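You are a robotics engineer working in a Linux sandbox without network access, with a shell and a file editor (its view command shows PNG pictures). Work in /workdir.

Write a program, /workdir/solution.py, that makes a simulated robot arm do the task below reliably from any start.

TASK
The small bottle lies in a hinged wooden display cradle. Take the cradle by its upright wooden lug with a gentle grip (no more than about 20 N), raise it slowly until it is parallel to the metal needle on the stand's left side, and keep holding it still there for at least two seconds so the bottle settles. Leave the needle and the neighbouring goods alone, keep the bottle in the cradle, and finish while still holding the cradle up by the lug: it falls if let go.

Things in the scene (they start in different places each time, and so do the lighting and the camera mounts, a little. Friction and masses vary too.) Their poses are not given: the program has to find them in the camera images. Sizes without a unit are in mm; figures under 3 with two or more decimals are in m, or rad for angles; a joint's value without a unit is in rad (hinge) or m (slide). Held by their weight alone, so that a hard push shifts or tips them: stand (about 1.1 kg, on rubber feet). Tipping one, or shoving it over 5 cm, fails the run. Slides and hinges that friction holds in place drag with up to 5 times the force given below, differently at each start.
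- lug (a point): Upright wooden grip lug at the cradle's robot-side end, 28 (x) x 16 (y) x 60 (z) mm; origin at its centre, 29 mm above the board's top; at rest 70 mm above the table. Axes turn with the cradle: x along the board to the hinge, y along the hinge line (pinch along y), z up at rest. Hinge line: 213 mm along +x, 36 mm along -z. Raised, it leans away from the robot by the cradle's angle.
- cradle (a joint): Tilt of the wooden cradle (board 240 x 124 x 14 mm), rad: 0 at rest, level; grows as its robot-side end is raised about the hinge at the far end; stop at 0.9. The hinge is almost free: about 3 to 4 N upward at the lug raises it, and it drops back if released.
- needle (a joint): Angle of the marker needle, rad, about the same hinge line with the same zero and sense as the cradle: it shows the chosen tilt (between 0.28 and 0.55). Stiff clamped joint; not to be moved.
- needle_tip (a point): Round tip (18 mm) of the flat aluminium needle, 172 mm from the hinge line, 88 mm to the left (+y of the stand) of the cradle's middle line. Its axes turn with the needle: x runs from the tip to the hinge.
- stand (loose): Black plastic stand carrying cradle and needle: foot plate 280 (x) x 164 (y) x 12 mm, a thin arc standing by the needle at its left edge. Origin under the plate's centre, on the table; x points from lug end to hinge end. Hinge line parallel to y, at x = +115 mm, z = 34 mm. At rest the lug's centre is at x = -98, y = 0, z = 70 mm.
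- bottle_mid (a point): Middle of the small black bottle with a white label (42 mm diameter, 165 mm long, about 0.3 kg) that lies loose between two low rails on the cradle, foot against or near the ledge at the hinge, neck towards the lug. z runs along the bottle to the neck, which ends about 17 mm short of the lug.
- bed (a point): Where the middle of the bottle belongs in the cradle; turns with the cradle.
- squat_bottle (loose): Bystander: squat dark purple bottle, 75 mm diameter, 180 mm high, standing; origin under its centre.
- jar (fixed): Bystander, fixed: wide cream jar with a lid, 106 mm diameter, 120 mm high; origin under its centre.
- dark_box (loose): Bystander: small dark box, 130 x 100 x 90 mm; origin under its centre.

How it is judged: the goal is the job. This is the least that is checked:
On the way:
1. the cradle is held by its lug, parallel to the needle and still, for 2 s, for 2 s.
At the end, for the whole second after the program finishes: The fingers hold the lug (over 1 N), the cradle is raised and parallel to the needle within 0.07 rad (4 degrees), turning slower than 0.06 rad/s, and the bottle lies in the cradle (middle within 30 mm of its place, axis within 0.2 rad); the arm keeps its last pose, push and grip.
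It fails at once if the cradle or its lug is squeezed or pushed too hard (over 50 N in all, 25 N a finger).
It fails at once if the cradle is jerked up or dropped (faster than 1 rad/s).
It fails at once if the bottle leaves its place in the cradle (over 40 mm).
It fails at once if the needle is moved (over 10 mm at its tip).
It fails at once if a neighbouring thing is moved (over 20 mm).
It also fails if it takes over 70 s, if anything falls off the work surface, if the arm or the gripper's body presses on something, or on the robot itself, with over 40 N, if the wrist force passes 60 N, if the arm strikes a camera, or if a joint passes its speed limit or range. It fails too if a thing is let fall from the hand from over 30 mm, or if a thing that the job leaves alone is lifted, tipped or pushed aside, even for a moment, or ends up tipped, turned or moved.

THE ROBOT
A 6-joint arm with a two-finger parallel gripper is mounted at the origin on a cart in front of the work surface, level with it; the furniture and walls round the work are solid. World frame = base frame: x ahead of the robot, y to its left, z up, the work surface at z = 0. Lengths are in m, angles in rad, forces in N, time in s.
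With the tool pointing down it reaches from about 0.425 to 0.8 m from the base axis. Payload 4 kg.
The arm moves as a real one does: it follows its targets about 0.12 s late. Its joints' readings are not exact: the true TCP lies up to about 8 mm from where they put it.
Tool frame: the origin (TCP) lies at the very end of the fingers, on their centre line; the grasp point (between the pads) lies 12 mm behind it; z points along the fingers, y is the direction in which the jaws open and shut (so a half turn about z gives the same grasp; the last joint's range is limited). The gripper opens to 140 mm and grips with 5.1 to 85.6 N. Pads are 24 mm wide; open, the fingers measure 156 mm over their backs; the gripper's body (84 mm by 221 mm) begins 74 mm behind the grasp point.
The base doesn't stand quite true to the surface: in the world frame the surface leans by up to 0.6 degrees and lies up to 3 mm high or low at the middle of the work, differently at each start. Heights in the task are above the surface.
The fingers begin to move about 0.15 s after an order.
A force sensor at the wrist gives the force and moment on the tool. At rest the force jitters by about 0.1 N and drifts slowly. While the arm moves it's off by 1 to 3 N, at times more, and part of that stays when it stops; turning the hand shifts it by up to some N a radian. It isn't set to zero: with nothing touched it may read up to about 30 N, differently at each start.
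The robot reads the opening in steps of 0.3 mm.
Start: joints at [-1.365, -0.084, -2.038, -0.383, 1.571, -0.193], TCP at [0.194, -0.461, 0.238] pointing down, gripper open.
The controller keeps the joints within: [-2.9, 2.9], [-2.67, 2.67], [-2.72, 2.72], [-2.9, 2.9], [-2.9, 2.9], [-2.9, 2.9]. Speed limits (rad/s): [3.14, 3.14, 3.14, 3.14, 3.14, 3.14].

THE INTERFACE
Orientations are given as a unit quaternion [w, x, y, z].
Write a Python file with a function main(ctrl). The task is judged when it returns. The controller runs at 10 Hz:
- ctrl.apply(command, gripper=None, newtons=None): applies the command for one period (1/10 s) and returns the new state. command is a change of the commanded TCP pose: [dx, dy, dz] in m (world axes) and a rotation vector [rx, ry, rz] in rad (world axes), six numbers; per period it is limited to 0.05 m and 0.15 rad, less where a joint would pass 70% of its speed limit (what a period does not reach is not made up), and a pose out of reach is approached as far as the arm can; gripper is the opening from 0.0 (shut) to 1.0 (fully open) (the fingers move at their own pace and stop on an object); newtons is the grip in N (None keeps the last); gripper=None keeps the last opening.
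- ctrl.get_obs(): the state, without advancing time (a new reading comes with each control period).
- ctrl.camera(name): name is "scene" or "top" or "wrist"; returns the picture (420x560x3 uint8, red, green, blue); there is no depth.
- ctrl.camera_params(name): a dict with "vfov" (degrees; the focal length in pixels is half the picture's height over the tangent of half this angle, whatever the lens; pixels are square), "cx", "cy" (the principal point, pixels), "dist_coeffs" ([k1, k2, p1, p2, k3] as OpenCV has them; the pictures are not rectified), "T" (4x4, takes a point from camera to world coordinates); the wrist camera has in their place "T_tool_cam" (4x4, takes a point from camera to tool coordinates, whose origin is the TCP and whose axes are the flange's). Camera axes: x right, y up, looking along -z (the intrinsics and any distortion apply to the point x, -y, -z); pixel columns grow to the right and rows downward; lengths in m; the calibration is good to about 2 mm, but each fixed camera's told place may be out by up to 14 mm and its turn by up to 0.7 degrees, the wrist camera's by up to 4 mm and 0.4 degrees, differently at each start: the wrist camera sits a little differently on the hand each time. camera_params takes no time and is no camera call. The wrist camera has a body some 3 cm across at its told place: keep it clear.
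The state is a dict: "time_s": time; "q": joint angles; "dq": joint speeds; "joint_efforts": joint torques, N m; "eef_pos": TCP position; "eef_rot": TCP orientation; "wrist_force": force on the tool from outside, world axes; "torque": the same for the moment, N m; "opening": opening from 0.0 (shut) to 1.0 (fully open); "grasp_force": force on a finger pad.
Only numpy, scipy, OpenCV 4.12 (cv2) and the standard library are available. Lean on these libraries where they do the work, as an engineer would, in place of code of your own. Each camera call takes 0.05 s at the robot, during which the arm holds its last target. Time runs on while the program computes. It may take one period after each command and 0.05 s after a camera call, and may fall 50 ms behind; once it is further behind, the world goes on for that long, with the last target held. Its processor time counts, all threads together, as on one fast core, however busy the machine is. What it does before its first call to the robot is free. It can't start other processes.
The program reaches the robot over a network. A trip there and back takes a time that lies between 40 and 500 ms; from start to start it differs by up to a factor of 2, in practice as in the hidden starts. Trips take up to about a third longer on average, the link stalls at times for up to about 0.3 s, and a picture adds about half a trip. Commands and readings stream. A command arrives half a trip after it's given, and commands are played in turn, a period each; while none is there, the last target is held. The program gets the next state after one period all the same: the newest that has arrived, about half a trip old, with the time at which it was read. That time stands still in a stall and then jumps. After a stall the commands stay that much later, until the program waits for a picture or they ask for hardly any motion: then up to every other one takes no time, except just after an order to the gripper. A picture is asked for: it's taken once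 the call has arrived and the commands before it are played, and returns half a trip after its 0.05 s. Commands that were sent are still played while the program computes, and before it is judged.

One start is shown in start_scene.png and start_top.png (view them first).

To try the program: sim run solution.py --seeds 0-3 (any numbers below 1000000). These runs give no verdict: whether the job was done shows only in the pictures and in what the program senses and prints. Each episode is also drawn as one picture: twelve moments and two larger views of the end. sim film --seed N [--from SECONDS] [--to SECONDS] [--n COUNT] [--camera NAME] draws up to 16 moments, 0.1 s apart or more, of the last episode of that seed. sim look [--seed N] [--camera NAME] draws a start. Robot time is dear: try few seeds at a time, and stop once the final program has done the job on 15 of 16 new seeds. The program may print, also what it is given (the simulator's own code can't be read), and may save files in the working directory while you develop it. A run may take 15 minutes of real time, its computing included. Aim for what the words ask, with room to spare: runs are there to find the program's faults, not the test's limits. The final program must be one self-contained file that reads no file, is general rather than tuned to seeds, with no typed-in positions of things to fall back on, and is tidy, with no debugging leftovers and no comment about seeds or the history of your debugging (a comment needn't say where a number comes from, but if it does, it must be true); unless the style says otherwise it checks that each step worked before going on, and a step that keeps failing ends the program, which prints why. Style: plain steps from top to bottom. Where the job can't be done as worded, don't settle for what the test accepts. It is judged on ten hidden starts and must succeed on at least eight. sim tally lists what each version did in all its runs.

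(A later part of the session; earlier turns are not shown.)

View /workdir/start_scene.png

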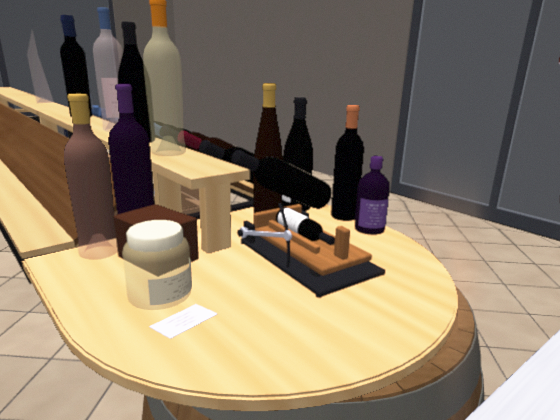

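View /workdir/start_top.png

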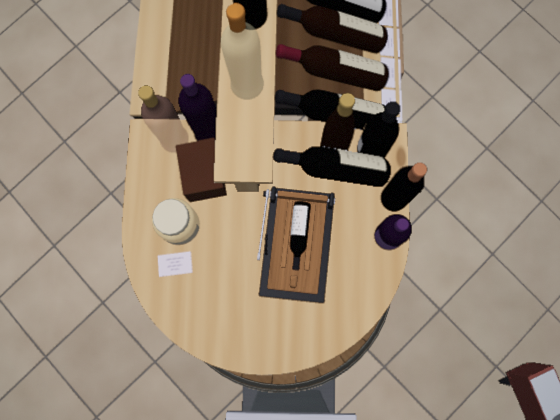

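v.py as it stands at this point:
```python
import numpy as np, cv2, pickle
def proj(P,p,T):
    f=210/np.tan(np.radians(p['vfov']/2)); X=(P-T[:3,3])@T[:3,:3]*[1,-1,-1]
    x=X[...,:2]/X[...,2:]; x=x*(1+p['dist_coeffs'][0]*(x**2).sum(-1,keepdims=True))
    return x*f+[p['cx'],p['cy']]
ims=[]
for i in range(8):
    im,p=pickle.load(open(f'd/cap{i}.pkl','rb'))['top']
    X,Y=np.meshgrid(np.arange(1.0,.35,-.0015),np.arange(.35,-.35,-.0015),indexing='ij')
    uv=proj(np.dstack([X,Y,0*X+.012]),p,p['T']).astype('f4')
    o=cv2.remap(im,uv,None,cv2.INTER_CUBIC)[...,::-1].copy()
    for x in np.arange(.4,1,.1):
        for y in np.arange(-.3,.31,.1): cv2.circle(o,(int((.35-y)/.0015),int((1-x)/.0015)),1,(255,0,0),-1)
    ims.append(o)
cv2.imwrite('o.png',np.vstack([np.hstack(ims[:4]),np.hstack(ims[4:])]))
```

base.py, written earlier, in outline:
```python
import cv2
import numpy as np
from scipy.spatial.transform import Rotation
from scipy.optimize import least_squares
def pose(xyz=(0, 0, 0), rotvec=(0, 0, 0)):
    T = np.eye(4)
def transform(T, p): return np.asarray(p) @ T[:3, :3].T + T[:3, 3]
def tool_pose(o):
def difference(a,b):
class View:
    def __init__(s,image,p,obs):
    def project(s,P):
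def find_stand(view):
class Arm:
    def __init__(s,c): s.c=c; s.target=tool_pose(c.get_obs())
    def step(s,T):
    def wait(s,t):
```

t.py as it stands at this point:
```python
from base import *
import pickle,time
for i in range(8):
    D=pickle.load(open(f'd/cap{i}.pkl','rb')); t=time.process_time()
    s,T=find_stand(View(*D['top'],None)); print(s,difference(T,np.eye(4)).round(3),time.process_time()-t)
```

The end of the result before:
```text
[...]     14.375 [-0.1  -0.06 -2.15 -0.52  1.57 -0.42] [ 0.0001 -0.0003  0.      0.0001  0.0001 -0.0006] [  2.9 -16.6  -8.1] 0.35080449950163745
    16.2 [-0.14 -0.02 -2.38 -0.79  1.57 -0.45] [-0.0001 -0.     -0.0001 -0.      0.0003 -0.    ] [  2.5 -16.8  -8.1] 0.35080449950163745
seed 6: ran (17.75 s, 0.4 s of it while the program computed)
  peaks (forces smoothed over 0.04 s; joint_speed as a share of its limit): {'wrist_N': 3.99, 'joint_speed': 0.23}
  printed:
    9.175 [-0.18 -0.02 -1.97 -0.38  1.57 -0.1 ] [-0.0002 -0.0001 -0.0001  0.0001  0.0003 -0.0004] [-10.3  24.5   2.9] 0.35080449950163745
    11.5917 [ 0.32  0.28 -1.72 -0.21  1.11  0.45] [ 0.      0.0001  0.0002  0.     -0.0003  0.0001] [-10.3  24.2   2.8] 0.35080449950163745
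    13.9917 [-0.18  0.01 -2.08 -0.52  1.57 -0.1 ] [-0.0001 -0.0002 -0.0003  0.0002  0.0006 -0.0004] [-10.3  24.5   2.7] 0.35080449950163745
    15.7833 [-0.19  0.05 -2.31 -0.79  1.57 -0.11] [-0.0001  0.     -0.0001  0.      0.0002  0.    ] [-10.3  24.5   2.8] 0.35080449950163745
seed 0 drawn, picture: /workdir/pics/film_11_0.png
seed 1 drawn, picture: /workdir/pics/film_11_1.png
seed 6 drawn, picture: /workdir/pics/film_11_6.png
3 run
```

```bash
cd /workdir; mv d/b_39876786.pkl d/b0.pkl; mv d/b_39966481.pkl d/b1.pkl; mv d/b_38209903.pkl d/b6.pkl; cat > v.py <<'E'
import numpy as np, cv2, pickle
cv2.imwrite('o.png',np.hstack([np.vstack([d[1] for d in [pickle.load(open(f'd/b{i}.pkl','rb'))[k] for k in (3,4,5,7)]]) for i in (0,1,6)])[...,::-1])
E
python3 v.py
```

View /workdir/o.png

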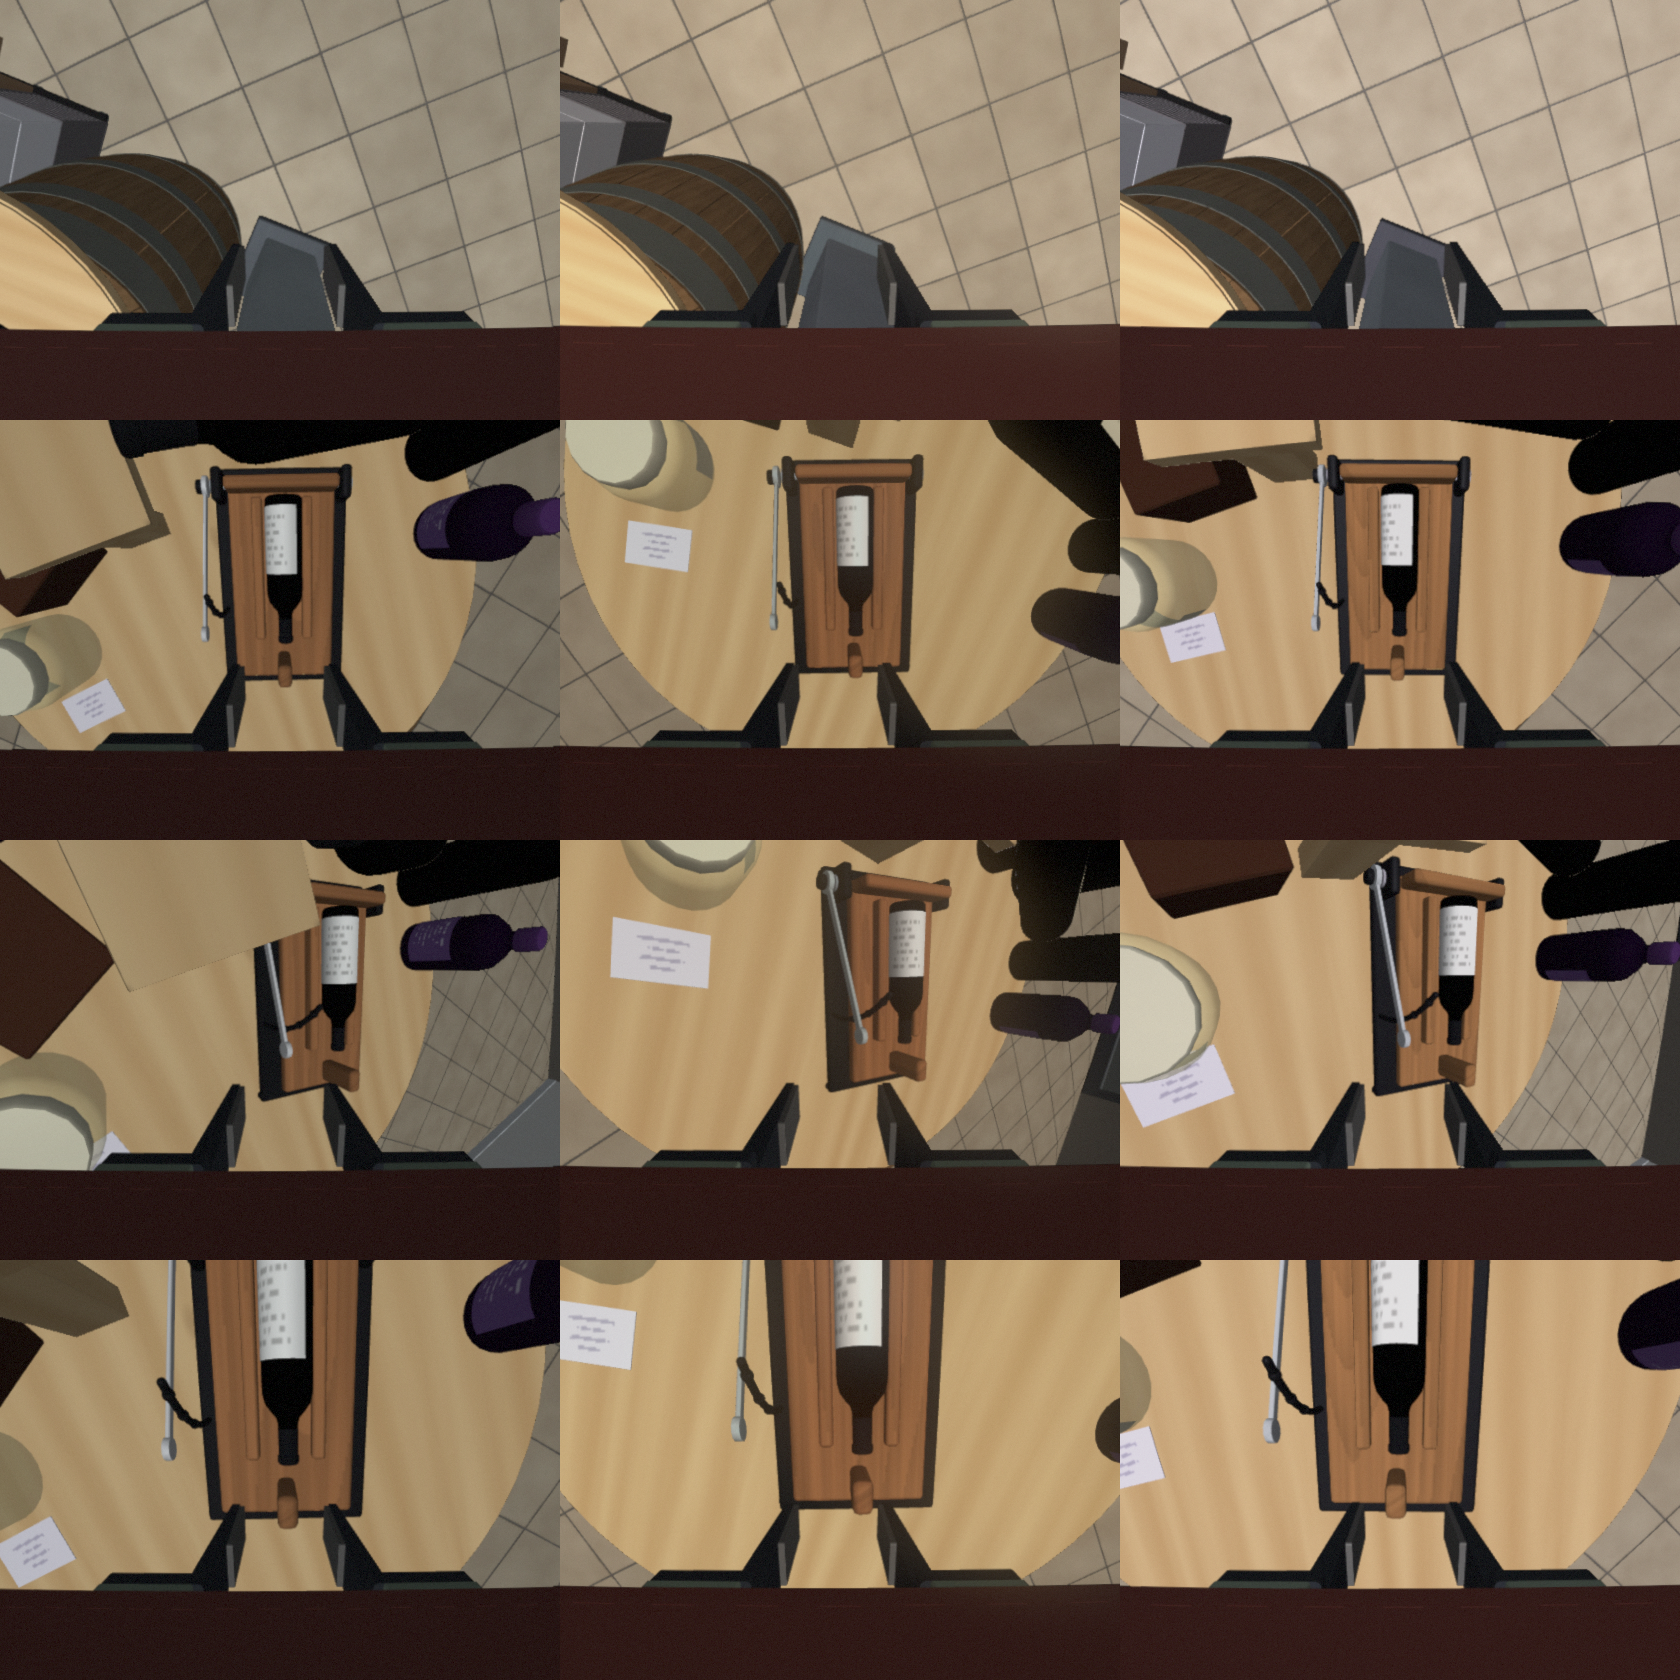

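```bash
cd /workdir; cat > t.py <<'E'
from base import *
import pickle,time
from scipy.ndimage import map_coordinates, gaussian_filter1d
np.set_printoptions(suppress=True,linewidth=150)
def sample(im,uv): return map_coordinates(im,[uv[...,1],uv[...,0]],order=1,mode='nearest')
def outline(eye,lo,hi):
    P=[];N=[]
    for ax in (0,1):
        for sg,b in ((-1,lo),(1,hi)):
            t=np.arange(lo[1-ax]+.012,hi[1-ax]-.012,.005)
            p=np.zeros((len(t),3)); p[:,ax]=b[ax]; p[:,1-ax]=t; p[:,2]=lo[2] if sg*(eye[ax]-b[ax])>0 else hi[2]
            n=0*p; n[:,ax]=sg; P.append(p);N.append(n)
    return np.vstack(P),np.vstack(N)
def fit(v,S):
    red=v.image[...,0].astype('f4'); x=np.zeros(6); S0=S
    for reach in (22,8,3,3):
        P,N=outline(transform(np.linalg.inv(S),v.T[:3,3]),(-.14,-.082,0),(.14,.082,.012))
        uv=v.project(transform(S,P)); t=v.project(transform(S,P+.001*np.cross(N,[0,0,1])))-uv
        n=t[:,::-1]*[1,-1]; n/=np.linalg.norm(n,axis=1,keepdims=True)
        s=np.arange(-reach,reach+.1,.25)
        g=gaussian_filter1d(sample(v.image[...,1].astype('f4'),uv[:,None]+s[:,None]*n[:,None]),3,order=1,mode='nearest')*4
        f=uv+s[g.argmax(1),None]*n; ok=g.max(1)>15
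        def r(x): return np.r_[((v.project(transform(S0@pose(x[:3],x[3:]),P[ok]))-f[ok])*n[ok]).sum(1),x[3:5]/.01]
        R=least_squares(r,x,loss='cauchy',f_scale=reach/5); x=R.x; S=S0@pose(x[:3],x[3:])
    return S,(abs(R.fun)<1).sum()/len(P),np.median(abs(R.fun))
def box(im,v,S,lo,hi,c,k):
    import itertools
    C=np.array(list(itertools.product(*zip(lo,hi))))
    for a,b in itertools.combinations(C,2):
        if (a!=b).sum()==1:
            cv2.polylines(im,[((v.project(transform(S,np.linspace(a,b,8)))+.5)*k).astype('i4')],False,c,1)
if __name__=='__main__':
  rows=[]
  for i in (0,1,6):
    D=pickle.load(open(f'd/b{i}.pkl','rb')); V=[View(*d[1:]) for d in D]
    s,S0=find_stand(V[0]); print(difference(S0,np.eye(4)).round(4)); row=[]
    for k in (4,5,6,7):
        S,a,b=fit(V[k],S0); print(k,difference(S,np.eye(4)).round(4),a,b)
        if k==4:S0=pose(S[:3,3],(0,0,difference(S,np.eye(4))[5]))
        im=cv2.resize(V[k].image,None,fx=3,fy=3,interpolation=cv2.INTER_CUBIC)
        box(im,V[k],S,(-.14,-.082,0),(.14,.082,.012),(0,255,0),3)
        box(im,V[k],S,(-.12,-.062,.027),(.12,.062,.041),(0,255,255),3)
        box(im,V[k],S,(-.112,-.008,.04),(-.084,.008,.1),(0,0,255),3)
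        if k!=6: row.append(im[:850,450:1200])
    rows.append(np.hstack(row))
  cv2.imwrite('o.png',np.vstack(rows[1:])[...,::-1])
E
python3 t.py
```

View /workdir/o.png

```text
[ 0.601 -0.027  0.     0.     0.    -0.32 ]
4 [ 0.5875 -0.023  -0.008   0.0053  0.0059 -0.302 ] 0.8827160493827161 0.01867595545276047
5 [ 0.5855 -0.0306 -0.0061 -0.0427  0.0138 -0.3003] 0.7345679012345679 0.06396440738997412
6 [ 0.5876 -0.0234 -0.0077  0.0066  0.0088 -0.3021] 0.8703703703703703 0.03286081748305082
7 [ 0.5874 -0.0239 -0.0077  0.003   0.0082 -0.3016] 0.7283950617283951 0.04039991410565169
[0.544 0.063 0.    0.    0.    0.31 ]
4 [ 0.5445  0.0494 -0.0103  0.0018  0.0114  0.3243] 0.8703703703703703 0.020527903603590247
5 [ 0.547   0.0404 -0.0098 -0.0521  0.0103  0.3235] 0.8703703703703703 0.22555234401080584
6 [ 0.5449  0.0493 -0.0099  0.0068  0.0146  0.3237] 0.8641975308641975 0.029972550264070672
7 [ 0.5451  0.0494 -0.0103 -0.0022  0.0207  0.3239] 0.7222222222222222 0.03358085483261214
[ 0.571  0.     0.     0.     0.    -0.08 ]
4 [ 0.5663  0.0054 -0.0057  0.0018  0.0135 -0.0888] 0.8641975308641975 0.012834962313984621
5 [ 0.5665 -0.0011 -0.0031 -0.04    0.016  -0.0872] 0.8518518518518519 0.046055442081934704
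6 [ 0.5667  0.0052 -0.0054  0.0005  0.0161 -0.0893] 0.8518518518518519 0.029778755991793762
7 [ 0.5669  0.0049 -0.0058  0.0007  0.0237 -0.0893] 0.7160493827160493 0.02445557538201662
```

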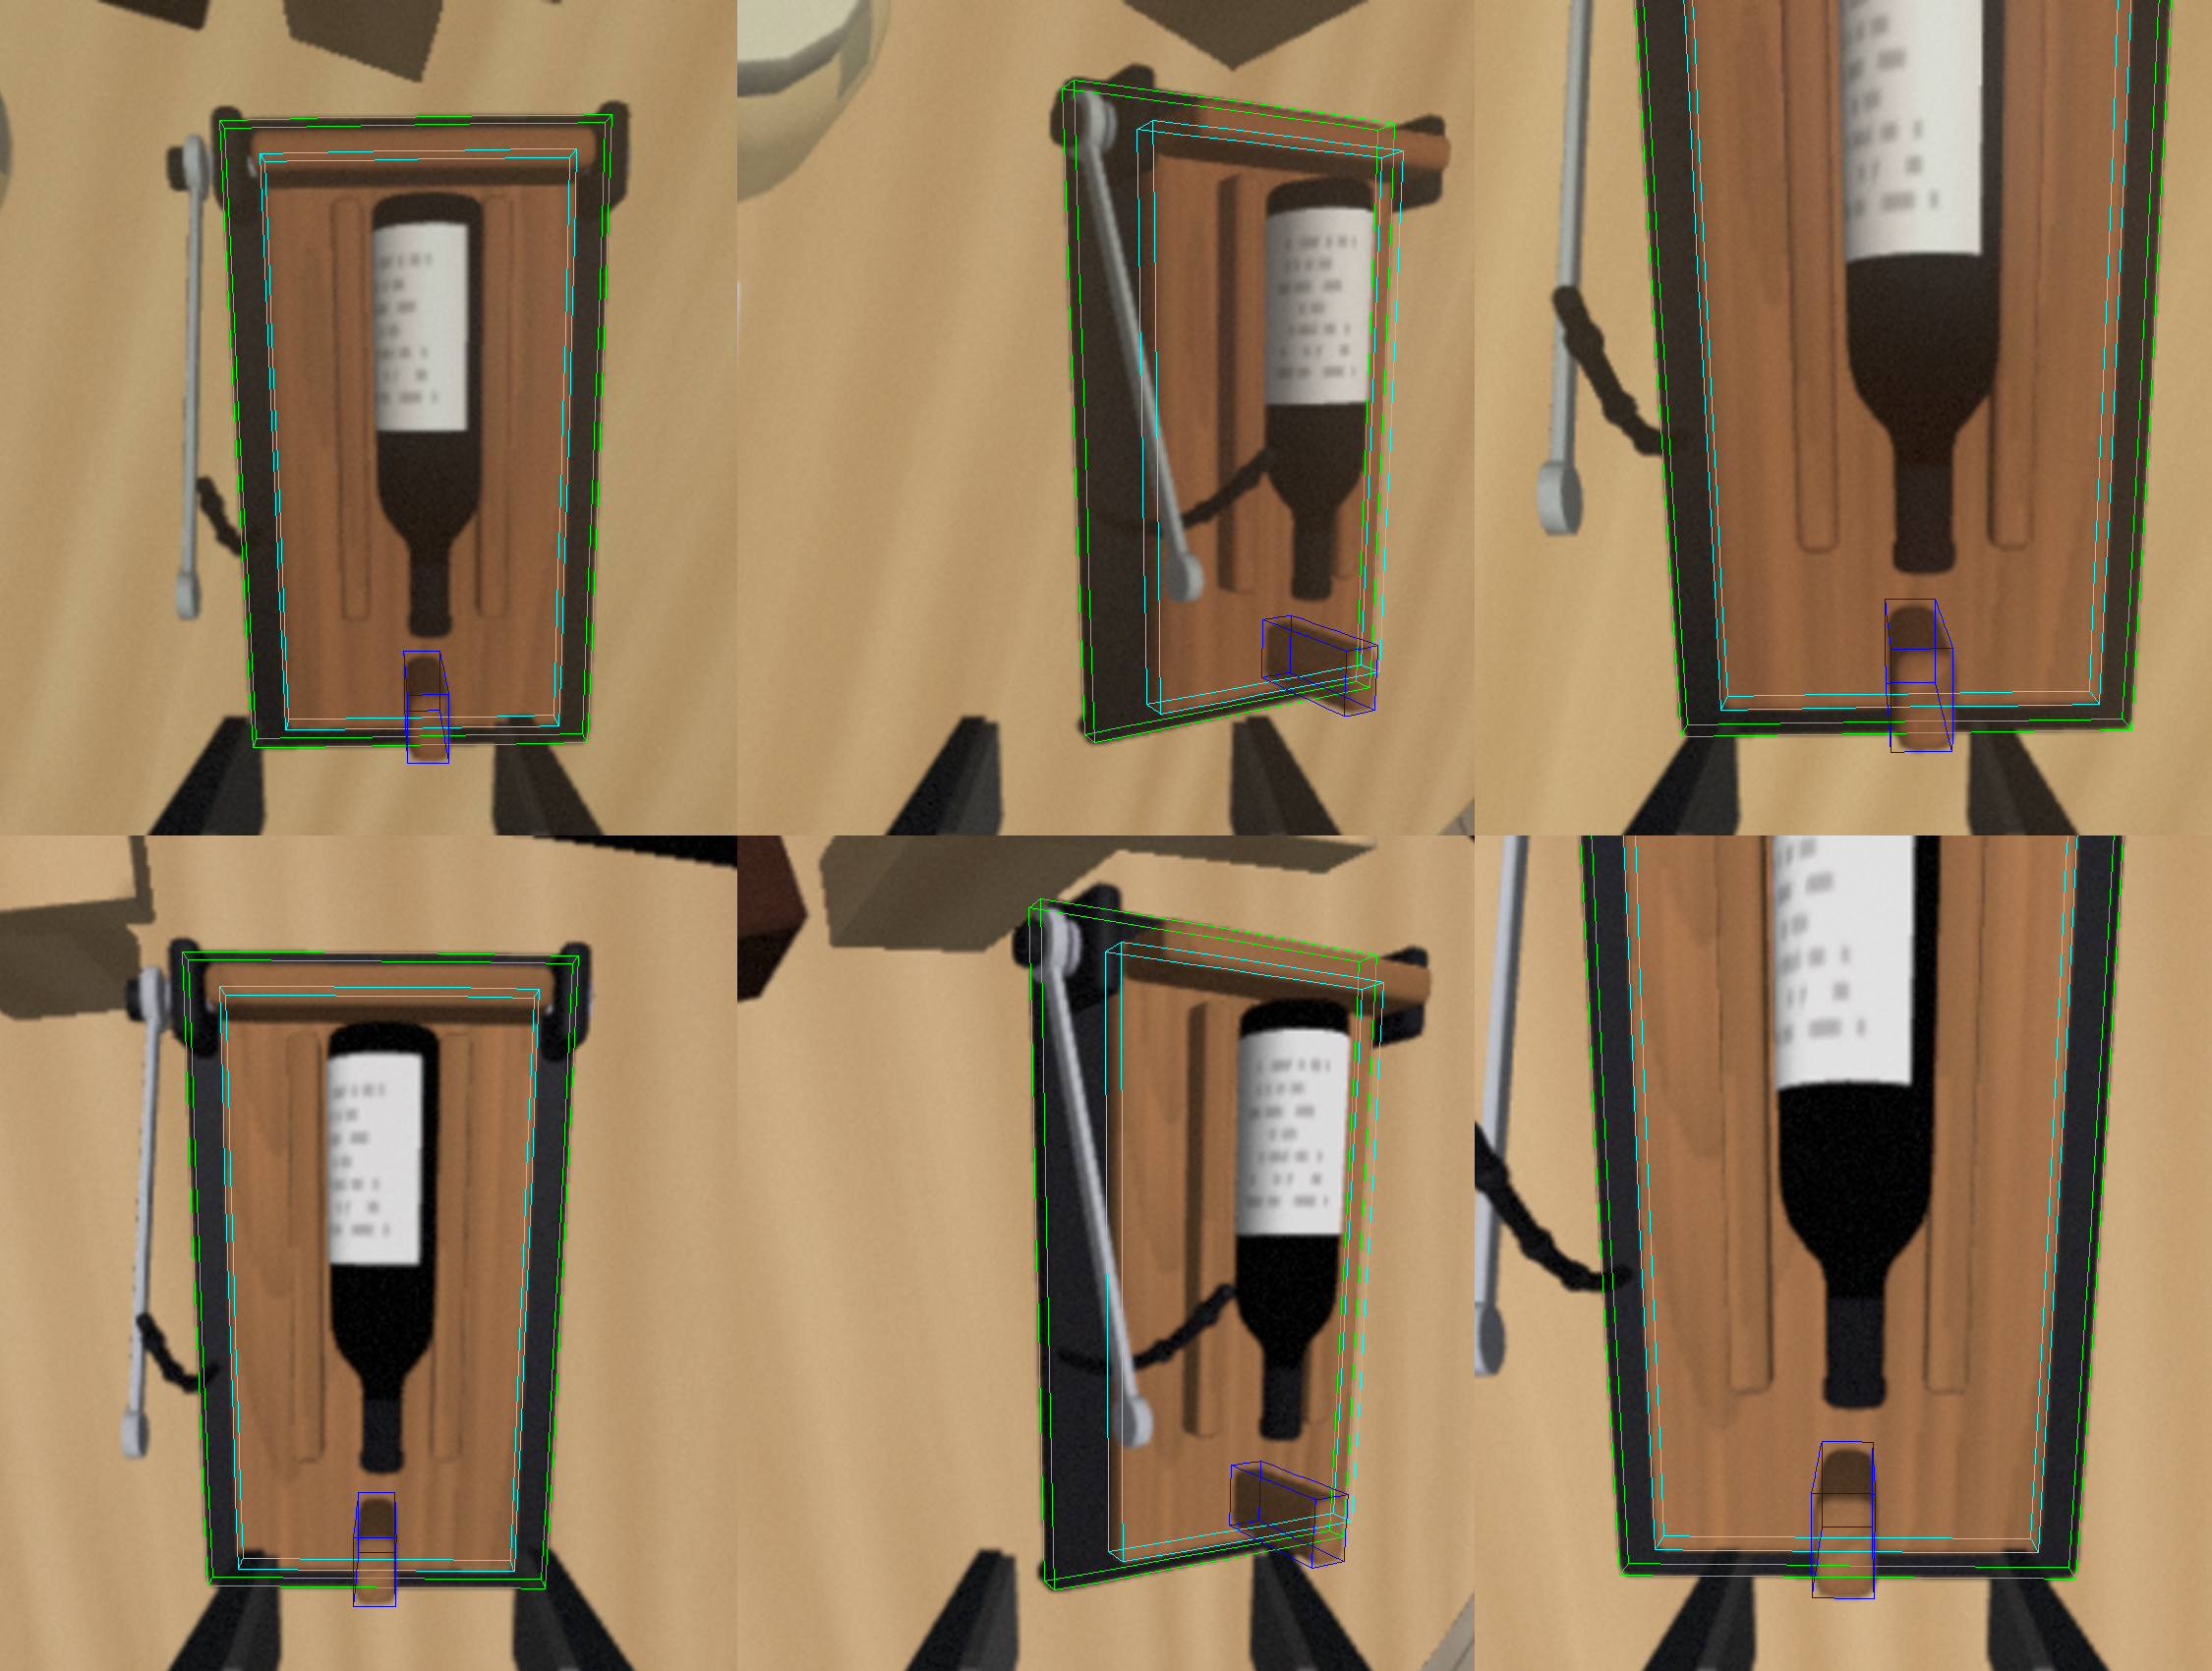

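```bash
cd /workdir; cat > t2.py <<'E'
from t import *
def edge(eye,lo,hi,ax,sg,r,span=None):
    lo=np.array(lo)+r; hi=np.array(hi)-r; b=hi if sg>0 else lo
    t=np.linspace(*span,25)
    p=np.zeros((25,3)); p[:,ax]=b[ax]; p[:,1-ax]=t; p[:,2]=lo[2] if sg*(eye[ax]-b[ax])>0 else hi[2]
    d=np.eye(3)[1-ax]; n=np.cross(d,eye-p); n/=np.linalg.norm(n,axis=1,keepdims=True); n*=sg*np.sign(n[0,ax])
    return p+r*n,n,np.tile(d,(25,1))
def model(eye,side,r,bx):
    pl=((-.14,-.082,0),(.14,.082,.012)); bo=((bx,-.062,.027),(.115,.062,.041))
    L=[(pl,1,1,(-.12,.07),1),(pl,0,-1,(0.03,.07),1),(bo,1,-1,(-.08,-.03),1)] if side else [(pl,1,1,(-.12,.04),1),(pl,1,-1,(-.12,.04),1),(pl,0,-1,(-.05,.05),1),(pl,0,1,(-.05,.05),1),(bo,1,1,(-.11,.04),-1),(bo,1,-1,(-.11,.04),-1),(bo,0,-1,(-.05,.05),-1)]
    E=[edge(eye,*b,ax,sg,r,sp) for b,ax,sg,sp,pol in L]
    return np.vstack([e[0] for e in E]),np.vstack([e[1]*l[4] for e,l in zip(E,L)]),np.vstack([e[2] for e in E])
fing=[]
for i in (0,1,6):
    D=pickle.load(open(f'd/b{i}.pkl','rb')); V=[View(*d[1:]) for d in D]
    S0=fit(V[4],find_stand(V[0])[1])[0]; M=[]
    for k in (4,5,6,7):
        v=V[k]; eye=transform(np.linalg.inv(S0),v.T[:3,3]); P,N,Dd=model(eye,k==5,.001,-.125)
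        uv=v.project(transform(S0,P)); n=(v.project(transform(S0,P+.001*Dd))-uv)[:,::-1]*[1,-1]; n/=np.linalg.norm(n,axis=1,keepdims=True)
        n*=np.sign(((v.project(transform(S0,P+.001*N))-uv)*n).sum(1))[:,None]
        s=np.arange(-8,8,.05); g=gaussian_filter1d(sample(v.image[...,0].astype('f4'),uv[:,None]+s[:,None]*n[:,None]),18,order=1,mode='nearest')*20
        M.append((v,v.T.copy(),eye,k==5,uv+s[g.argmax(1),None]*n,n,g.max(1)>8))
    for rr in (0,.002,.004,.006):
      def res(x):
        o=[x[6:9]/.003*.5,x[9:12]/.004*.5]
        for v,T,eye,side,f,n,ok in M:
            v.T=T@pose(x[6:9],x[9:12]); P=model(eye,side,rr,x[13]-.125)[0]
            o.append((((v.project(transform(S0@pose(x[:3],x[3:6]),P))-f)*n).sum(1)-x[12])[ok])
        return np.concatenate(o)
      R=least_squares(res,np.zeros(14),loss='soft_l1',f_scale=.3,x_scale='jac');R=least_squares(res,R.x,loss='cauchy',f_scale=.2,x_scale='jac'); x=R.x
      print(i,rr,round(R.cost,2),difference(S0@pose(x[:3],x[3:6]),np.eye(4)).round(4),x[6:].round(4))
    v=View(*D[7][1:]); im=cv2.resize(v.image,None,fx=5,fy=5,interpolation=cv2.INTER_CUBIC); w=D[7][3]['opening']*.07
    box(im,v,tool_pose(D[7][3]),(-.012,-w,-.04),(.012,w,0),(0,255,0),5); fing.append((255*(im[1100:1650,1050:1750]/255)**.6).astype('u1'))
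cv2.imwrite('o.png',np.hstack(fing)[...,::-1])
E
python3 t2.py
```

View /workdir/o.png

```text
0 0 4.94 [ 0.5897 -0.0305  0.0057  0.0039  0.0101 -0.2952] [ 0.0035 -0.      0.0141  0.0014 -0.0075  0.0049  0.0072  0.0047]
0 0.002 4.7 [ 0.5897 -0.0282  0.0048 -0.0006  0.0114 -0.3016] [ 0.0005 -0.      0.0113  0.0013 -0.0086 -0.0019  0.0056  0.0046]
0 0.004 5.44 [ 0.5898 -0.0259  0.0039 -0.007   0.0131 -0.314 ] [-0.0037 -0.      0.0086  0.0013 -0.0111 -0.0153  0.009   0.0046]
0 0.006 5.93 [ 0.5886 -0.027   0.0024  0.0004  0.0116 -0.3003] [-0.0002 -0.0001  0.0053  0.0015 -0.0083 -0.0004  0.0239  0.0047]
1 0 9.13 [0.5506 0.047  0.0037 0.0075 0.0177 0.3242] [ 0.0032 -0.      0.0147  0.0024 -0.0022 -0.0001 -0.08    0.0047]
1 0.002 8.13 [0.5498 0.047  0.0022 0.0089 0.0167 0.3249] [ 0.0031 -0.      0.0113  0.0026 -0.0019  0.0006 -0.0693  0.0048]
1 0.004 7.46 [0.5484 0.0487 0.0011 0.0049 0.0177 0.3198] [ 0.0001 -0.      0.0083  0.0024 -0.0029 -0.0048 -0.0776  0.0047]
1 0.006 7.65 [ 0.5466  0.0513  0.     -0.0029  0.0163  0.3051] [-0.0053 -0.0001  0.0052  0.0022 -0.0059 -0.0207 -0.0885  0.0046]
6 0 6.99 [ 0.5702 -0.0001  0.006   0.0075  0.016  -0.0751] [ 0.0056 -0.      0.012   0.0025 -0.0014  0.014   0.0241  0.0048]
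6 0.002 6.33 [ 0.5699  0.0028  0.0051  0.0003  0.0166 -0.0882] [ 0.0005 -0.      0.0094  0.0026 -0.0041 -0.0002  0.0269  0.0048]
6 0.004 6.61 [ 0.5697  0.0056  0.0043 -0.0068  0.0167 -0.1011] [-0.0044 -0.      0.0067  0.0028 -0.0067 -0.0141  0.0242  0.0048]
6 0.006 7.34 [ 0.5693  0.0085  0.0034 -0.0139  0.0166 -0.1148] [-0.0095 -0.0001  0.0038  0.0028 -0.0094 -0.0288  0.0137  0.0047]
```

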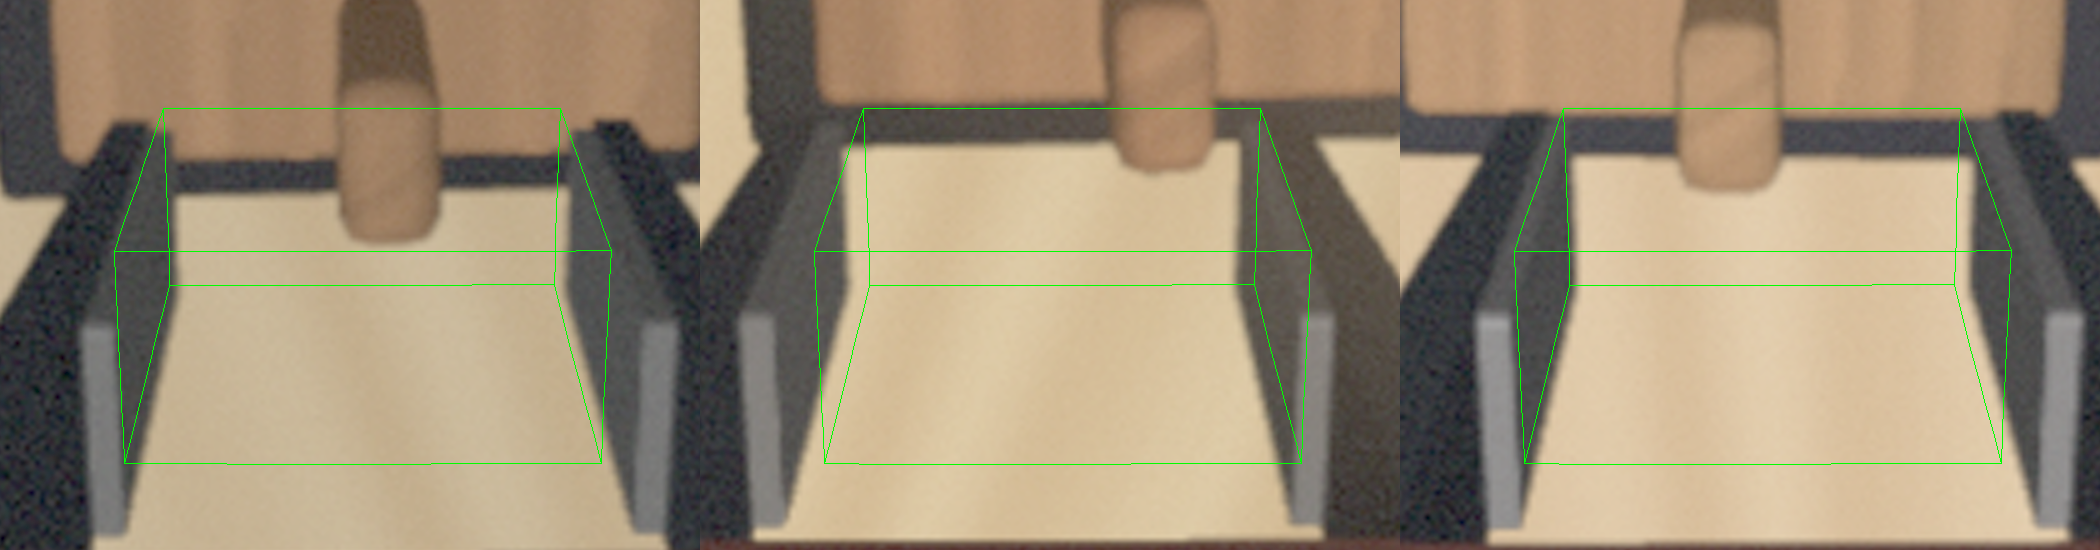

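```bash
cd /workdir; cat > solution.py <<'E'
"""Raise the display cradle by its lug until it is parallel to the needle, and hold it there."""
import cv2
import numpy as np
from scipy.ndimage import gaussian_filter1d, map_coordinates
from scipy.optimize import least_squares
from scipy.signal import find_peaks
from scipy.spatial.transform import Rotation

# Geometry in the stand's frame (m, rad).
PLATE_LOW = np.array([-0.140, -0.082, 0.0])
PLATE_HIGH = np.array([0.140, 0.082, 0.012])
PLATE_ROUNDING = 0.004
BOARD_HALF = (0.120, 0.062)
HINGE = np.array([0.115, 0.0, 0.034])
LUG_WIDTH = 0.016
NEEDLE_Y = 0.088
NEEDLE_LENGTH = 0.172
NEEDLE_RANGE = (0.28, 0.55)

# Stretches of the plate's outline that show against the table: (axis, side, from, to).
EDGES_ALL = [(1, 1, -0.12, 0.06), (1, -1, -0.12, 0.06), (0, -1, -0.06, 0.06), (0, 1, -0.05, 0.05)]
EDGES_LEFT = [(1, 1, -0.12, -0.03), (1, 1, -0.03, 0.07), (0, -1, 0.03, 0.07)]
EDGES_NEAR = [(1, 1, -0.12, 0.05), (1, -1, -0.12, 0.05), (0, -1, -0.07, 0.07)]

# Hand poses in the stand's frame: TCP position, and rotation vector away from straight down.
OVERVIEW = ((-0.065, 0.0, 0.24), (0, 0, 0))
SIDE_VIEW = ((-0.11, 0.165, 0.20), (-0.7, -0.12, 0))
ABOVE_LUG = ((-0.11, 0.0, 0.135), (0, 0, 0))
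BEFORE_GRASP = ((-0.098, 0.0, 0.115), (0, 0, 0))
GRASP = ((-0.098, 0.0, 0.063), (0, 0, 0))

PERIOD = 0.1
FULL_OPENING = 0.140
APPROACH_OPENING = 0.35
TRAVEL_HEIGHT = 0.32
GRIP_NEWTONS = 15.0
TILT_SPEED = 0.10
PARALLEL_TOLERANCE = 0.035
HOLD_SECONDS = 3.5


class StepFailed(Exception):
    """A step did not work; the message says why."""


def require(condition, reason):
    if not condition:
        raise StepFailed(reason)


def retry(step, *args, tries=3):
    for _ in range(tries - 1):
        try:
            return step(*args)
        except StepFailed as failure:
            print(f"Trying again: {failure}")
    return step(*args)


# ---------------------------------------------------------------- poses (4x4 matrices)

def pose(position=(0, 0, 0), rotvec=(0, 0, 0)):
    matrix = np.eye(4)
    matrix[:3, :3] = Rotation.from_rotvec(rotvec).as_matrix()
    matrix[:3, 3] = position
    return matrix


def transform(matrix, points):
    return np.asarray(points) @ matrix[:3, :3].T + matrix[:3, 3]


def difference(goal, start):
    """Shift and rotation vector, in world axes, that take one pose to another."""
    turn = Rotation.from_matrix(goal[:3, :3] @ start[:3, :3].T)
    return np.r_[goal[:3, 3] - start[:3, 3], turn.as_rotvec()]


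def displaced(start, change):
    """The pose after a shift and a rotation vector in world axes."""
    result = pose(rotvec=change[3:]) @ start
    result[:3, 3] = start[:3, 3] + change[:3]
    return result


def tool_pose(obs):
    return pose(obs["eef_pos"], Rotation.from_quat(obs["eef_rot"], scalar_first=True).as_rotvec())


def hand_pose(stand, place):
    return stand @ pose(*place) @ pose(rotvec=(np.pi, 0, 0))


def tilt(angle):
    """The cradle's turn about the hinge line, in the stand's frame."""
    return pose(HINGE, (0, angle, 0)) @ pose(-HINGE)


# ---------------------------------------------------------------- seeing

class View:
    """One picture and its camera; wrist pictures are to be taken with the arm at rest."""

    def __init__(self, ctrl, name):
        self.image = ctrl.camera(name).astype(np.float32)
        self.obs = ctrl.get_obs()
        params = ctrl.camera_params(name)
        if name == "wrist":
            self.camera = tool_pose(self.obs) @ params["T_tool_cam"]
        else:
            self.camera = np.asarray(params["T"])
        focal = self.image.shape[0] / 2 / np.tan(np.radians(params["vfov"]) / 2)
        self.matrix = np.array([[focal, 0, params["cx"]], [0, focal, params["cy"]], [0, 0, 1]])
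        self.distortion = np.asarray(params["dist_coeffs"], float)

    def project(self, frame, points):
        """Pixels of points that are given in a frame."""
        local = transform(np.linalg.inv(self.camera) @ frame, points) * [1, -1, -1]
        pixels, _ = cv2.projectPoints(local.reshape(-1, 3), np.zeros(3), np.zeros(3),
                                      self.matrix, self.distortion)
        return pixels.reshape(*local.shape[:-1], 2)

    def sample(self, pixels, colour_weights=(1, 0, 0)):
        return map_coordinates(self.image @ np.float32(colour_weights),
                               [pixels[..., 1], pixels[..., 0]], order=1, mode="nearest")


def find_stand(ctrl):
    """Rough pose of the stand: match its black rim in a plan view from the top camera."""
    view = View(ctrl, "top")
    cell, half = 0.004, 45
    x, y = np.mgrid[0.2:1.0:cell, -0.5:0.5:cell]
    plan = view.sample(view.project(np.eye(4), np.dstack([x, y, np.full_like(x, 0.02)])))
    u, v = np.mgrid[-half:half + 1, -half:half + 1] * cell
    matches = []
    for yaw in np.arange(-0.9, 0.9, 0.03):
        along = u * np.cos(yaw) + v * np.sin(yaw)
        across = abs(v * np.cos(yaw) - u * np.sin(yaw))
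        template = np.ones(u.shape, np.float32)
        template[(abs(along) < PLATE_HIGH[0]) & (across < PLATE_HIGH[1])] = 0.1
        template[(abs(along) < BOARD_HALF[0]) & (across < BOARD_HALF[1])] = 0.7
        bottle = (across < 0.025) & (along > -0.08)
        mask = (along > -0.155) & (along < 0.13) & (across < 0.095) & ~bottle
        scores = cv2.matchTemplate(plan, template, cv2.TM_CCOEFF_NORMED, mask=np.float32(mask))
        _, score, _, (col, row) = cv2.minMaxLoc(np.nan_to_num(scores, posinf=0, neginf=0))
        matches.append((score, x[row + half, 0], y[0, col + half], yaw))
    score, centre_x, centre_y, yaw = max(matches)
    require(score > 0.6, f"the stand is not in the top picture (best match {score:.2f})")
    return pose((centre_x, centre_y, 0), (0, 0, yaw))


def plate_outline(eye, edges):
    """Points on the plate's silhouette seen from eye, with outward and along-edge directions."""
    points, outwards, alongs = [], [], []
    low, high = PLATE_LOW + PLATE_ROUNDING, PLATE_HIGH - PLATE_ROUNDING
    for axis, side, start, stop in edges:
        core = np.zeros((30, 3))
        core[:, axis] = (high if side > 0 else low)[axis]
        core[:, 1 - axis] = np.linspace(start, stop, len(core))
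        core[:, 2] = low[2] if side * (eye[axis] - core[0, axis]) > 0 else high[2]
        along = np.tile(np.eye(3)[1 - axis], (len(core), 1))
        outward = np.cross(along, eye - core)
        outward *= side * np.sign(outward[0, axis]) / np.linalg.norm(outward[0])
        points.append(core + PLATE_ROUNDING * outward)
        outwards.append(outward)
        alongs.append(along)
    return np.vstack(points), np.vstack(outwards), np.vstack(alongs)


def find_edges(view, stand, edges, reach):
    """Search across the expected outline for the step from dark plate to bright table."""
    eye = transform(np.linalg.inv(stand), view.camera[:3, 3])
    points, outwards, alongs = plate_outline(eye, edges)
    pixels = view.project(stand, points)
    normals = (view.project(stand, points + 0.001 * alongs) - pixels)[:, ::-1] * [1, -1]
    sense = np.sign(((view.project(stand, points + 0.001 * outwards) - pixels) * normals).sum(1))
    normals *= (sense / np.linalg.norm(normals, axis=1))[:, None]
    offsets = np.arange(-reach, reach + 0.1, 0.25)
    profiles = view.sample(pixels[:, None] + offsets[:, None] * normals[:, None])
    slopes = gaussian_filter1d(profiles, 3, order=1, mode="nearest")
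    found = pixels + offsets[slopes.argmax(1), None] * normals
    clear = slopes.max(1) > 3
    return points[clear], found[clear], normals[clear], len(points)


def fit_stand(view, guess, edges):
    """Refine the stand's pose on the plate's outline, staying near the guess where it is unsure."""
    leeway = np.array([0.01, 0.01, 0.01, 0.003, 0.003, 0.05])

    def misfit(change, points, found, normals):
        pixels = view.project(guess @ pose(change[:3], change[3:]), points)
        return np.r_[((pixels - found) * normals).sum(1), change / leeway]

    stand, change = guess, np.zeros(6)
    for reach in (24, 10, 4, 3):
        points, found, normals, total = find_edges(view, stand, edges, reach)
        require(len(points) > total / 2, "the stand's outline does not show in the wrist picture")
        fit = least_squares(misfit, change, args=(points, found, normals),
                            loss="cauchy", f_scale=reach / 5, x_scale=leeway)
        change = fit.x
        stand = guess @ pose(change[:3], change[3:])
    share = (abs(fit.fun[:len(points)]) < 1).sum() / total
    require(share > 0.6, f"only {share:.0%} of the stand's outline fits the wrist picture")
    return stand


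def needle_angle(view, frame, low, high):
    """Angle above the frame's level at which a grey bar runs out from the hinge."""
    angles = np.arange(low - 0.12, high + 0.12, 0.002)
    radius, angle = np.meshgrid(np.linspace(0.09, NEEDLE_LENGTH, 40), angles, indexing="ij")
    points = HINGE + np.dstack([-radius * np.cos(angle), np.full_like(angle, NEEDLE_Y),
                                radius * np.sin(angle)])
    greyness = view.sample(view.project(frame, points), colour_weights=(-0.5, 0, 1))
    profile = np.median(greyness, axis=0)
    _, peaks = find_peaks(profile, prominence=12, width=8, rel_height=0.65)
    centres = np.interp((peaks["left_ips"] + peaks["right_ips"]) / 2, range(len(angles)), angles)
    plausible = (centres > low - 0.04) & (centres < high + 0.04)
    require(plausible.any(), "the needle does not show in the wrist picture")
    return centres[np.argmax(peaks["prominences"] * plausible)]


def finger_offset(view):
    """How far along the tool's y the camera sees the middle of the gap between the pads."""
    half_gap = view.obs["opening"] * FULL_OPENING / 2
    offsets = np.arange(-0.008, 0.008, 0.0001)
    z, y = np.meshgrid(np.linspace(-0.022, -0.006, 12), offsets, indexing="ij")
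    found = []
    for side in (-1, 1):
        rear_edge = np.dstack([np.full_like(y, -0.012), side * half_gap + y, z])
        profile = view.sample(view.project(tool_pose(view.obs), rear_edge)).mean(0)
        slope = gaussian_filter1d(profile, 4, order=1, mode="nearest")
        found.append(offsets[np.argmin(side * slope)])
    require(abs(found[0] - found[1]) < 0.003, "the pads do not show in the wrist picture")
    return np.mean(found)


# ---------------------------------------------------------------- moving

def ramp(seconds_at_top_speed):
    """Share of a smooth move that is done after each period."""
    count = max(5, int(np.ceil(1.5 * seconds_at_top_speed / PERIOD)))
    time = np.arange(1, count + 1) / count
    return time * time * (3 - 2 * time)


class Arm:
    """Keeps track of the commanded pose."""

    def __init__(self, ctrl):
        self.ctrl = ctrl
        self.target = tool_pose(self.settle())

    def step(self, target):
        obs = self.ctrl.apply(difference(target, self.target))
        self.target = target
        return obs

    def wait(self, seconds):
        return [self.ctrl.apply(np.zeros(6)) for _ in range(round(seconds / PERIOD))]

    def settle(self):
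        """Wait until fresh readings show the arm at rest."""
        before = self.wait(0.7)[-1]
        for _ in range(12):
            obs = self.wait(0.3)[-1]
            motion = difference(tool_pose(obs), tool_pose(before))
            if obs["time_s"] > before["time_s"] + 0.15 and np.linalg.norm(motion[:3]) < 0.0004:
                return obs
            before = obs
        raise StepFailed("the arm does not come to rest")

    def force(self):
        return np.mean([obs["wrist_force"] for obs in self.wait(0.3)], axis=0)

    def move(self, goal, speed=0.25, force_limit=15.0):
        """Move in a straight line, going back the same way if the hand meets something."""
        start, free_force = self.target, self.ctrl.get_obs()["wrist_force"]
        change = difference(goal, start)
        shares = ramp(max(np.linalg.norm(change[:3]) / speed, np.linalg.norm(change[3:]) / 0.8))
        for index, share in enumerate(shares):
            obs = self.step(displaced(start, share * change))
            if np.linalg.norm(obs["wrist_force"] - free_force) > force_limit:
                for back in shares[:index][::-1]:
                    self.step(displaced(start, back * change))
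                self.settle()
                raise StepFailed("the hand met something on its way")
        error = np.linalg.norm(difference(goal, tool_pose(self.settle()))[:3])
        require(error < 0.004, f"the arm stopped {1000 * error:.0f} mm from its goal")


def holds_lug(obs):
    return obs["grasp_force"] > 5 and abs(obs["opening"] * FULL_OPENING - LUG_WIDTH) < 0.004


class HeldCradle:
    """Turns the hand with the cradle about the hinge, giving way to forces on the stand."""

    def __init__(self, arm, stand, free_force):
        self.arm, self.stand, self.free_force = arm, stand, free_force
        self.grasp = np.linalg.inv(stand) @ arm.target
        self.give = np.zeros(3)
        self.angle = 0.0

    def turn_to(self, goal):
        start = self.angle
        for share in ramp(abs(goal - start) / TILT_SPEED):
            self.angle = start + share * (goal - start)
            frame = self.stand @ tilt(self.angle)
            obs = self.arm.step(frame @ pose(self.give) @ self.grasp)
            force = (obs["wrist_force"] - self.free_force) @ frame[:3, :3]
            require(holds_lug(obs), "the lug slipped out of the fingers")
            require(np.linalg.norm(force) < 25, "the cradle does not turn freely")
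            excess = force[:2] - np.clip(force[:2], -2, 2)
            self.give[:2] = np.clip(self.give[:2] + 1e-5 * excess, -0.004, 0.004)
        self.arm.settle()

    def frame(self, obs):
        """The cradle's pose according to the hand that holds it."""
        return tool_pose(obs) @ np.linalg.inv(self.grasp)


# ---------------------------------------------------------------- the steps

def travel(arm, goal):
    """Swing round the base, above the goods, to the goal."""
    halfway = displaced(arm.target, difference(goal, arm.target) / 2)
    radius = (np.linalg.norm(arm.target[:2, 3]) + np.linalg.norm(goal[:2, 3])) / 2
    halfway[:2, 3] *= radius / np.linalg.norm(halfway[:2, 3])
    halfway[2, 3] = TRAVEL_HEIGHT
    arm.move(halfway)
    arm.move(goal)


def locate_stand(ctrl, guess, edges):
    return fit_stand(View(ctrl, "wrist"), guess, edges)


def read_needle(ctrl, stand):
    view = View(ctrl, "wrist")
    return needle_angle(view, fit_stand(view, stand, EDGES_LEFT), *NEEDLE_RANGE)


def grip_lug(arm, stand):
    """Line the pads up with the lug, go down round it and close gently."""
    ctrl = arm.ctrl
    arm.move(hand_pose(stand, ABOVE_LUG), speed=0.15)
    view = View(ctrl, "wrist")
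    stand = fit_stand(view, stand, EDGES_NEAR)
    centring = pose((0, -finger_offset(view), 0))
    arm.move(hand_pose(stand, BEFORE_GRASP) @ centring, speed=0.06)
    arm.move(hand_pose(stand, GRASP) @ centring, speed=0.04, force_limit=6.0)
    free_force = arm.force()
    for opening in np.linspace(APPROACH_OPENING, 0.0, 15):
        ctrl.apply(np.zeros(6), gripper=opening, newtons=GRIP_NEWTONS / 2)
    ctrl.apply(np.zeros(6), gripper=0.0, newtons=GRIP_NEWTONS)
    if not holds_lug(arm.wait(1.5)[-1]):
        ctrl.apply(np.zeros(6), gripper=APPROACH_OPENING)
        arm.wait(1.5)
        raise StepFailed("the fingers did not close on the lug")
    return HeldCradle(arm, stand, free_force)


def needle_above_cradle(ctrl, cradle):
    view = View(ctrl, "wrist")
    return needle_angle(view, cradle.frame(view.obs), -0.1, 0.1)


def do_job(ctrl):
    # 1. Find the stand, first with the top camera, then with the wrist camera.
    ctrl.apply(np.zeros(6), gripper=APPROACH_OPENING, newtons=GRIP_NEWTONS)
    stand = retry(find_stand, ctrl)
    arm = Arm(ctrl)
    travel(arm, hand_pose(stand, OVERVIEW))
    stand = retry(locate_stand, ctrl, stand, EDGES_ALL)

    # 2. Read the needle's angle from the left.
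    arm.move(hand_pose(stand, SIDE_VIEW))
    angle = retry(read_needle, ctrl, stand)
    print(f"The needle stands at {angle:.3f} rad.")

    # 3. Come back over the needle and take the lug.
    arm.move(hand_pose(stand, OVERVIEW))
    cradle = retry(grip_lug, arm, stand, tries=2)

    # 4. Raise the cradle slowly and check against the needle.
    cradle.turn_to(angle)
    gap = retry(needle_above_cradle, ctrl, cradle)
    require(abs(gap) < PARALLEL_TOLERANCE, f"the cradle is {gap:+.3f} rad off the needle")

    # 5. Hold still while the bottle settles, and finish holding.
    require(all(map(holds_lug, arm.wait(HOLD_SECONDS))), "the grip was lost during the hold")
    print(f"Holding the cradle at {cradle.angle:.3f} rad, seen {gap:+.3f} rad off the needle.")


def main(ctrl):
    try:
        do_job(ctrl)
    except StepFailed as failure:
        print(f"Stopped: {failure}.")
E
cat > rec_tail.py <<'E'

_main=main
class Rec:
    def __init__(s,c): s.c=c; s.pics=[]; s.log=[]
    def apply(s,*a,**k): o=s.c.apply(*a,**k); s.log.append(o); return o
    def get_obs(s): return s.c.get_obs()
    def camera_params(s,n): return s.c.camera_params(n)
    def camera(s,n):
        im=s.c.camera(n); s.pics.append((n,im,s.c.camera_params(n),s.c.get_obs())); return im
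def main(ctrl):
    import pickle
    r=Rec(ctrl); r.camera('scene')
    try: _main(r)
    finally:
        r.camera('scene'); r.camera('wrist')
        k='%08d'%int(abs(r.pics[0][2]['T'][1][3])*1e8); print('KEY',k)
        pickle.dump((r.pics,r.log),open('d/k%s.pkl'%k,'wb'))
E
cat > go.sh <<'E'
cat solution.py rec_tail.py > rec.py; sim run rec.py --seeds $1 | tee run.log | grep -v KEY
awk '/^seed [0-9]+:/{s=$2; sub(":","",s)} /KEY/{system("mv d/k"$2".pkl d/r"s".pkl")}' run.log
E
cat > off.py <<'E'
from solution import *
import pickle
np.set_printoptions(suppress=True,linewidth=170)
class C:
    def __init__(s,d): s.d=d
    def camera(s,n): return s.d[1]
    def camera_params(s,n): return s.d[2]
    def get_obs(s): return s.d[3]
def V(d): return View(C(d),d[0])
if __name__=='__main__':
  for i in (0,1,6):
    D=pickle.load(open(f'd/b{i}.pkl','rb'))
    S=find_stand(C(D[0])); S=fit_stand(V(D[4]),S,EDGES_ALL); S2=fit_stand(V(D[7]),S,EDGES_NEAR)
    print(difference(S,np.eye(4)).round(4),difference(S2,S).round(4),read_needle(C(D[5]),S),needle_angle(V(D[4]),S,.28,.55),needle_angle(V(D[7]),S2,.28,.55),finger_offset(V(D[7])))
E
python3 off.py && bash go.sh 0,1
```

```text
[ 0.5874 -0.023  -0.0044  0.0004  0.0003 -0.3015] [ 0.0003 -0.001   0.0002  0.0033  0.0099  0.0001] 0.32896282890408224 0.3401087290042398 0.341668816612319 0.0012999999999999436
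[ 0.5442  0.0493 -0.0065  0.0001  0.0005  0.3246] [ 0.0008  0.0001  0.     -0.0043  0.0131  0.0004] 0.40048383075052746 0.39901964476369306 0.4065167455054725 -0.0025000000000000334
[ 0.5659  0.0055 -0.002   0.0001  0.0005 -0.0886] [ 0.0009 -0.0005 -0.0002  0.0013  0.0154 -0.0009] 0.37701587300161343 0.3997562468388929 0.39515136983348476 0.0014499999999999427
seed 0: ran (6.73 s, 0.41 s of it while the program computed)
  peaks (forces smoothed over 0.04 s; joint_speed as a share of its limit): {'wrist_N': 1.11, 'joint_speed': 0.16}
  printed:
    Stopped: the arm stopped 10 mm from its goal.
seed 1: ran (6.99 s, 0.4 s of it while the program computed)
  peaks (forces smoothed over 0.04 s; joint_speed as a share of its limit): {'wrist_N': 0.84, 'joint_speed': 0.16}
  printed:
    Stopped: the arm stopped 8 mm from its goal.
seed 0 drawn, picture: /workdir/pics/film_13_0.png
seed 1 drawn, picture: /workdir/pics/film_13_1.png
2 run
```

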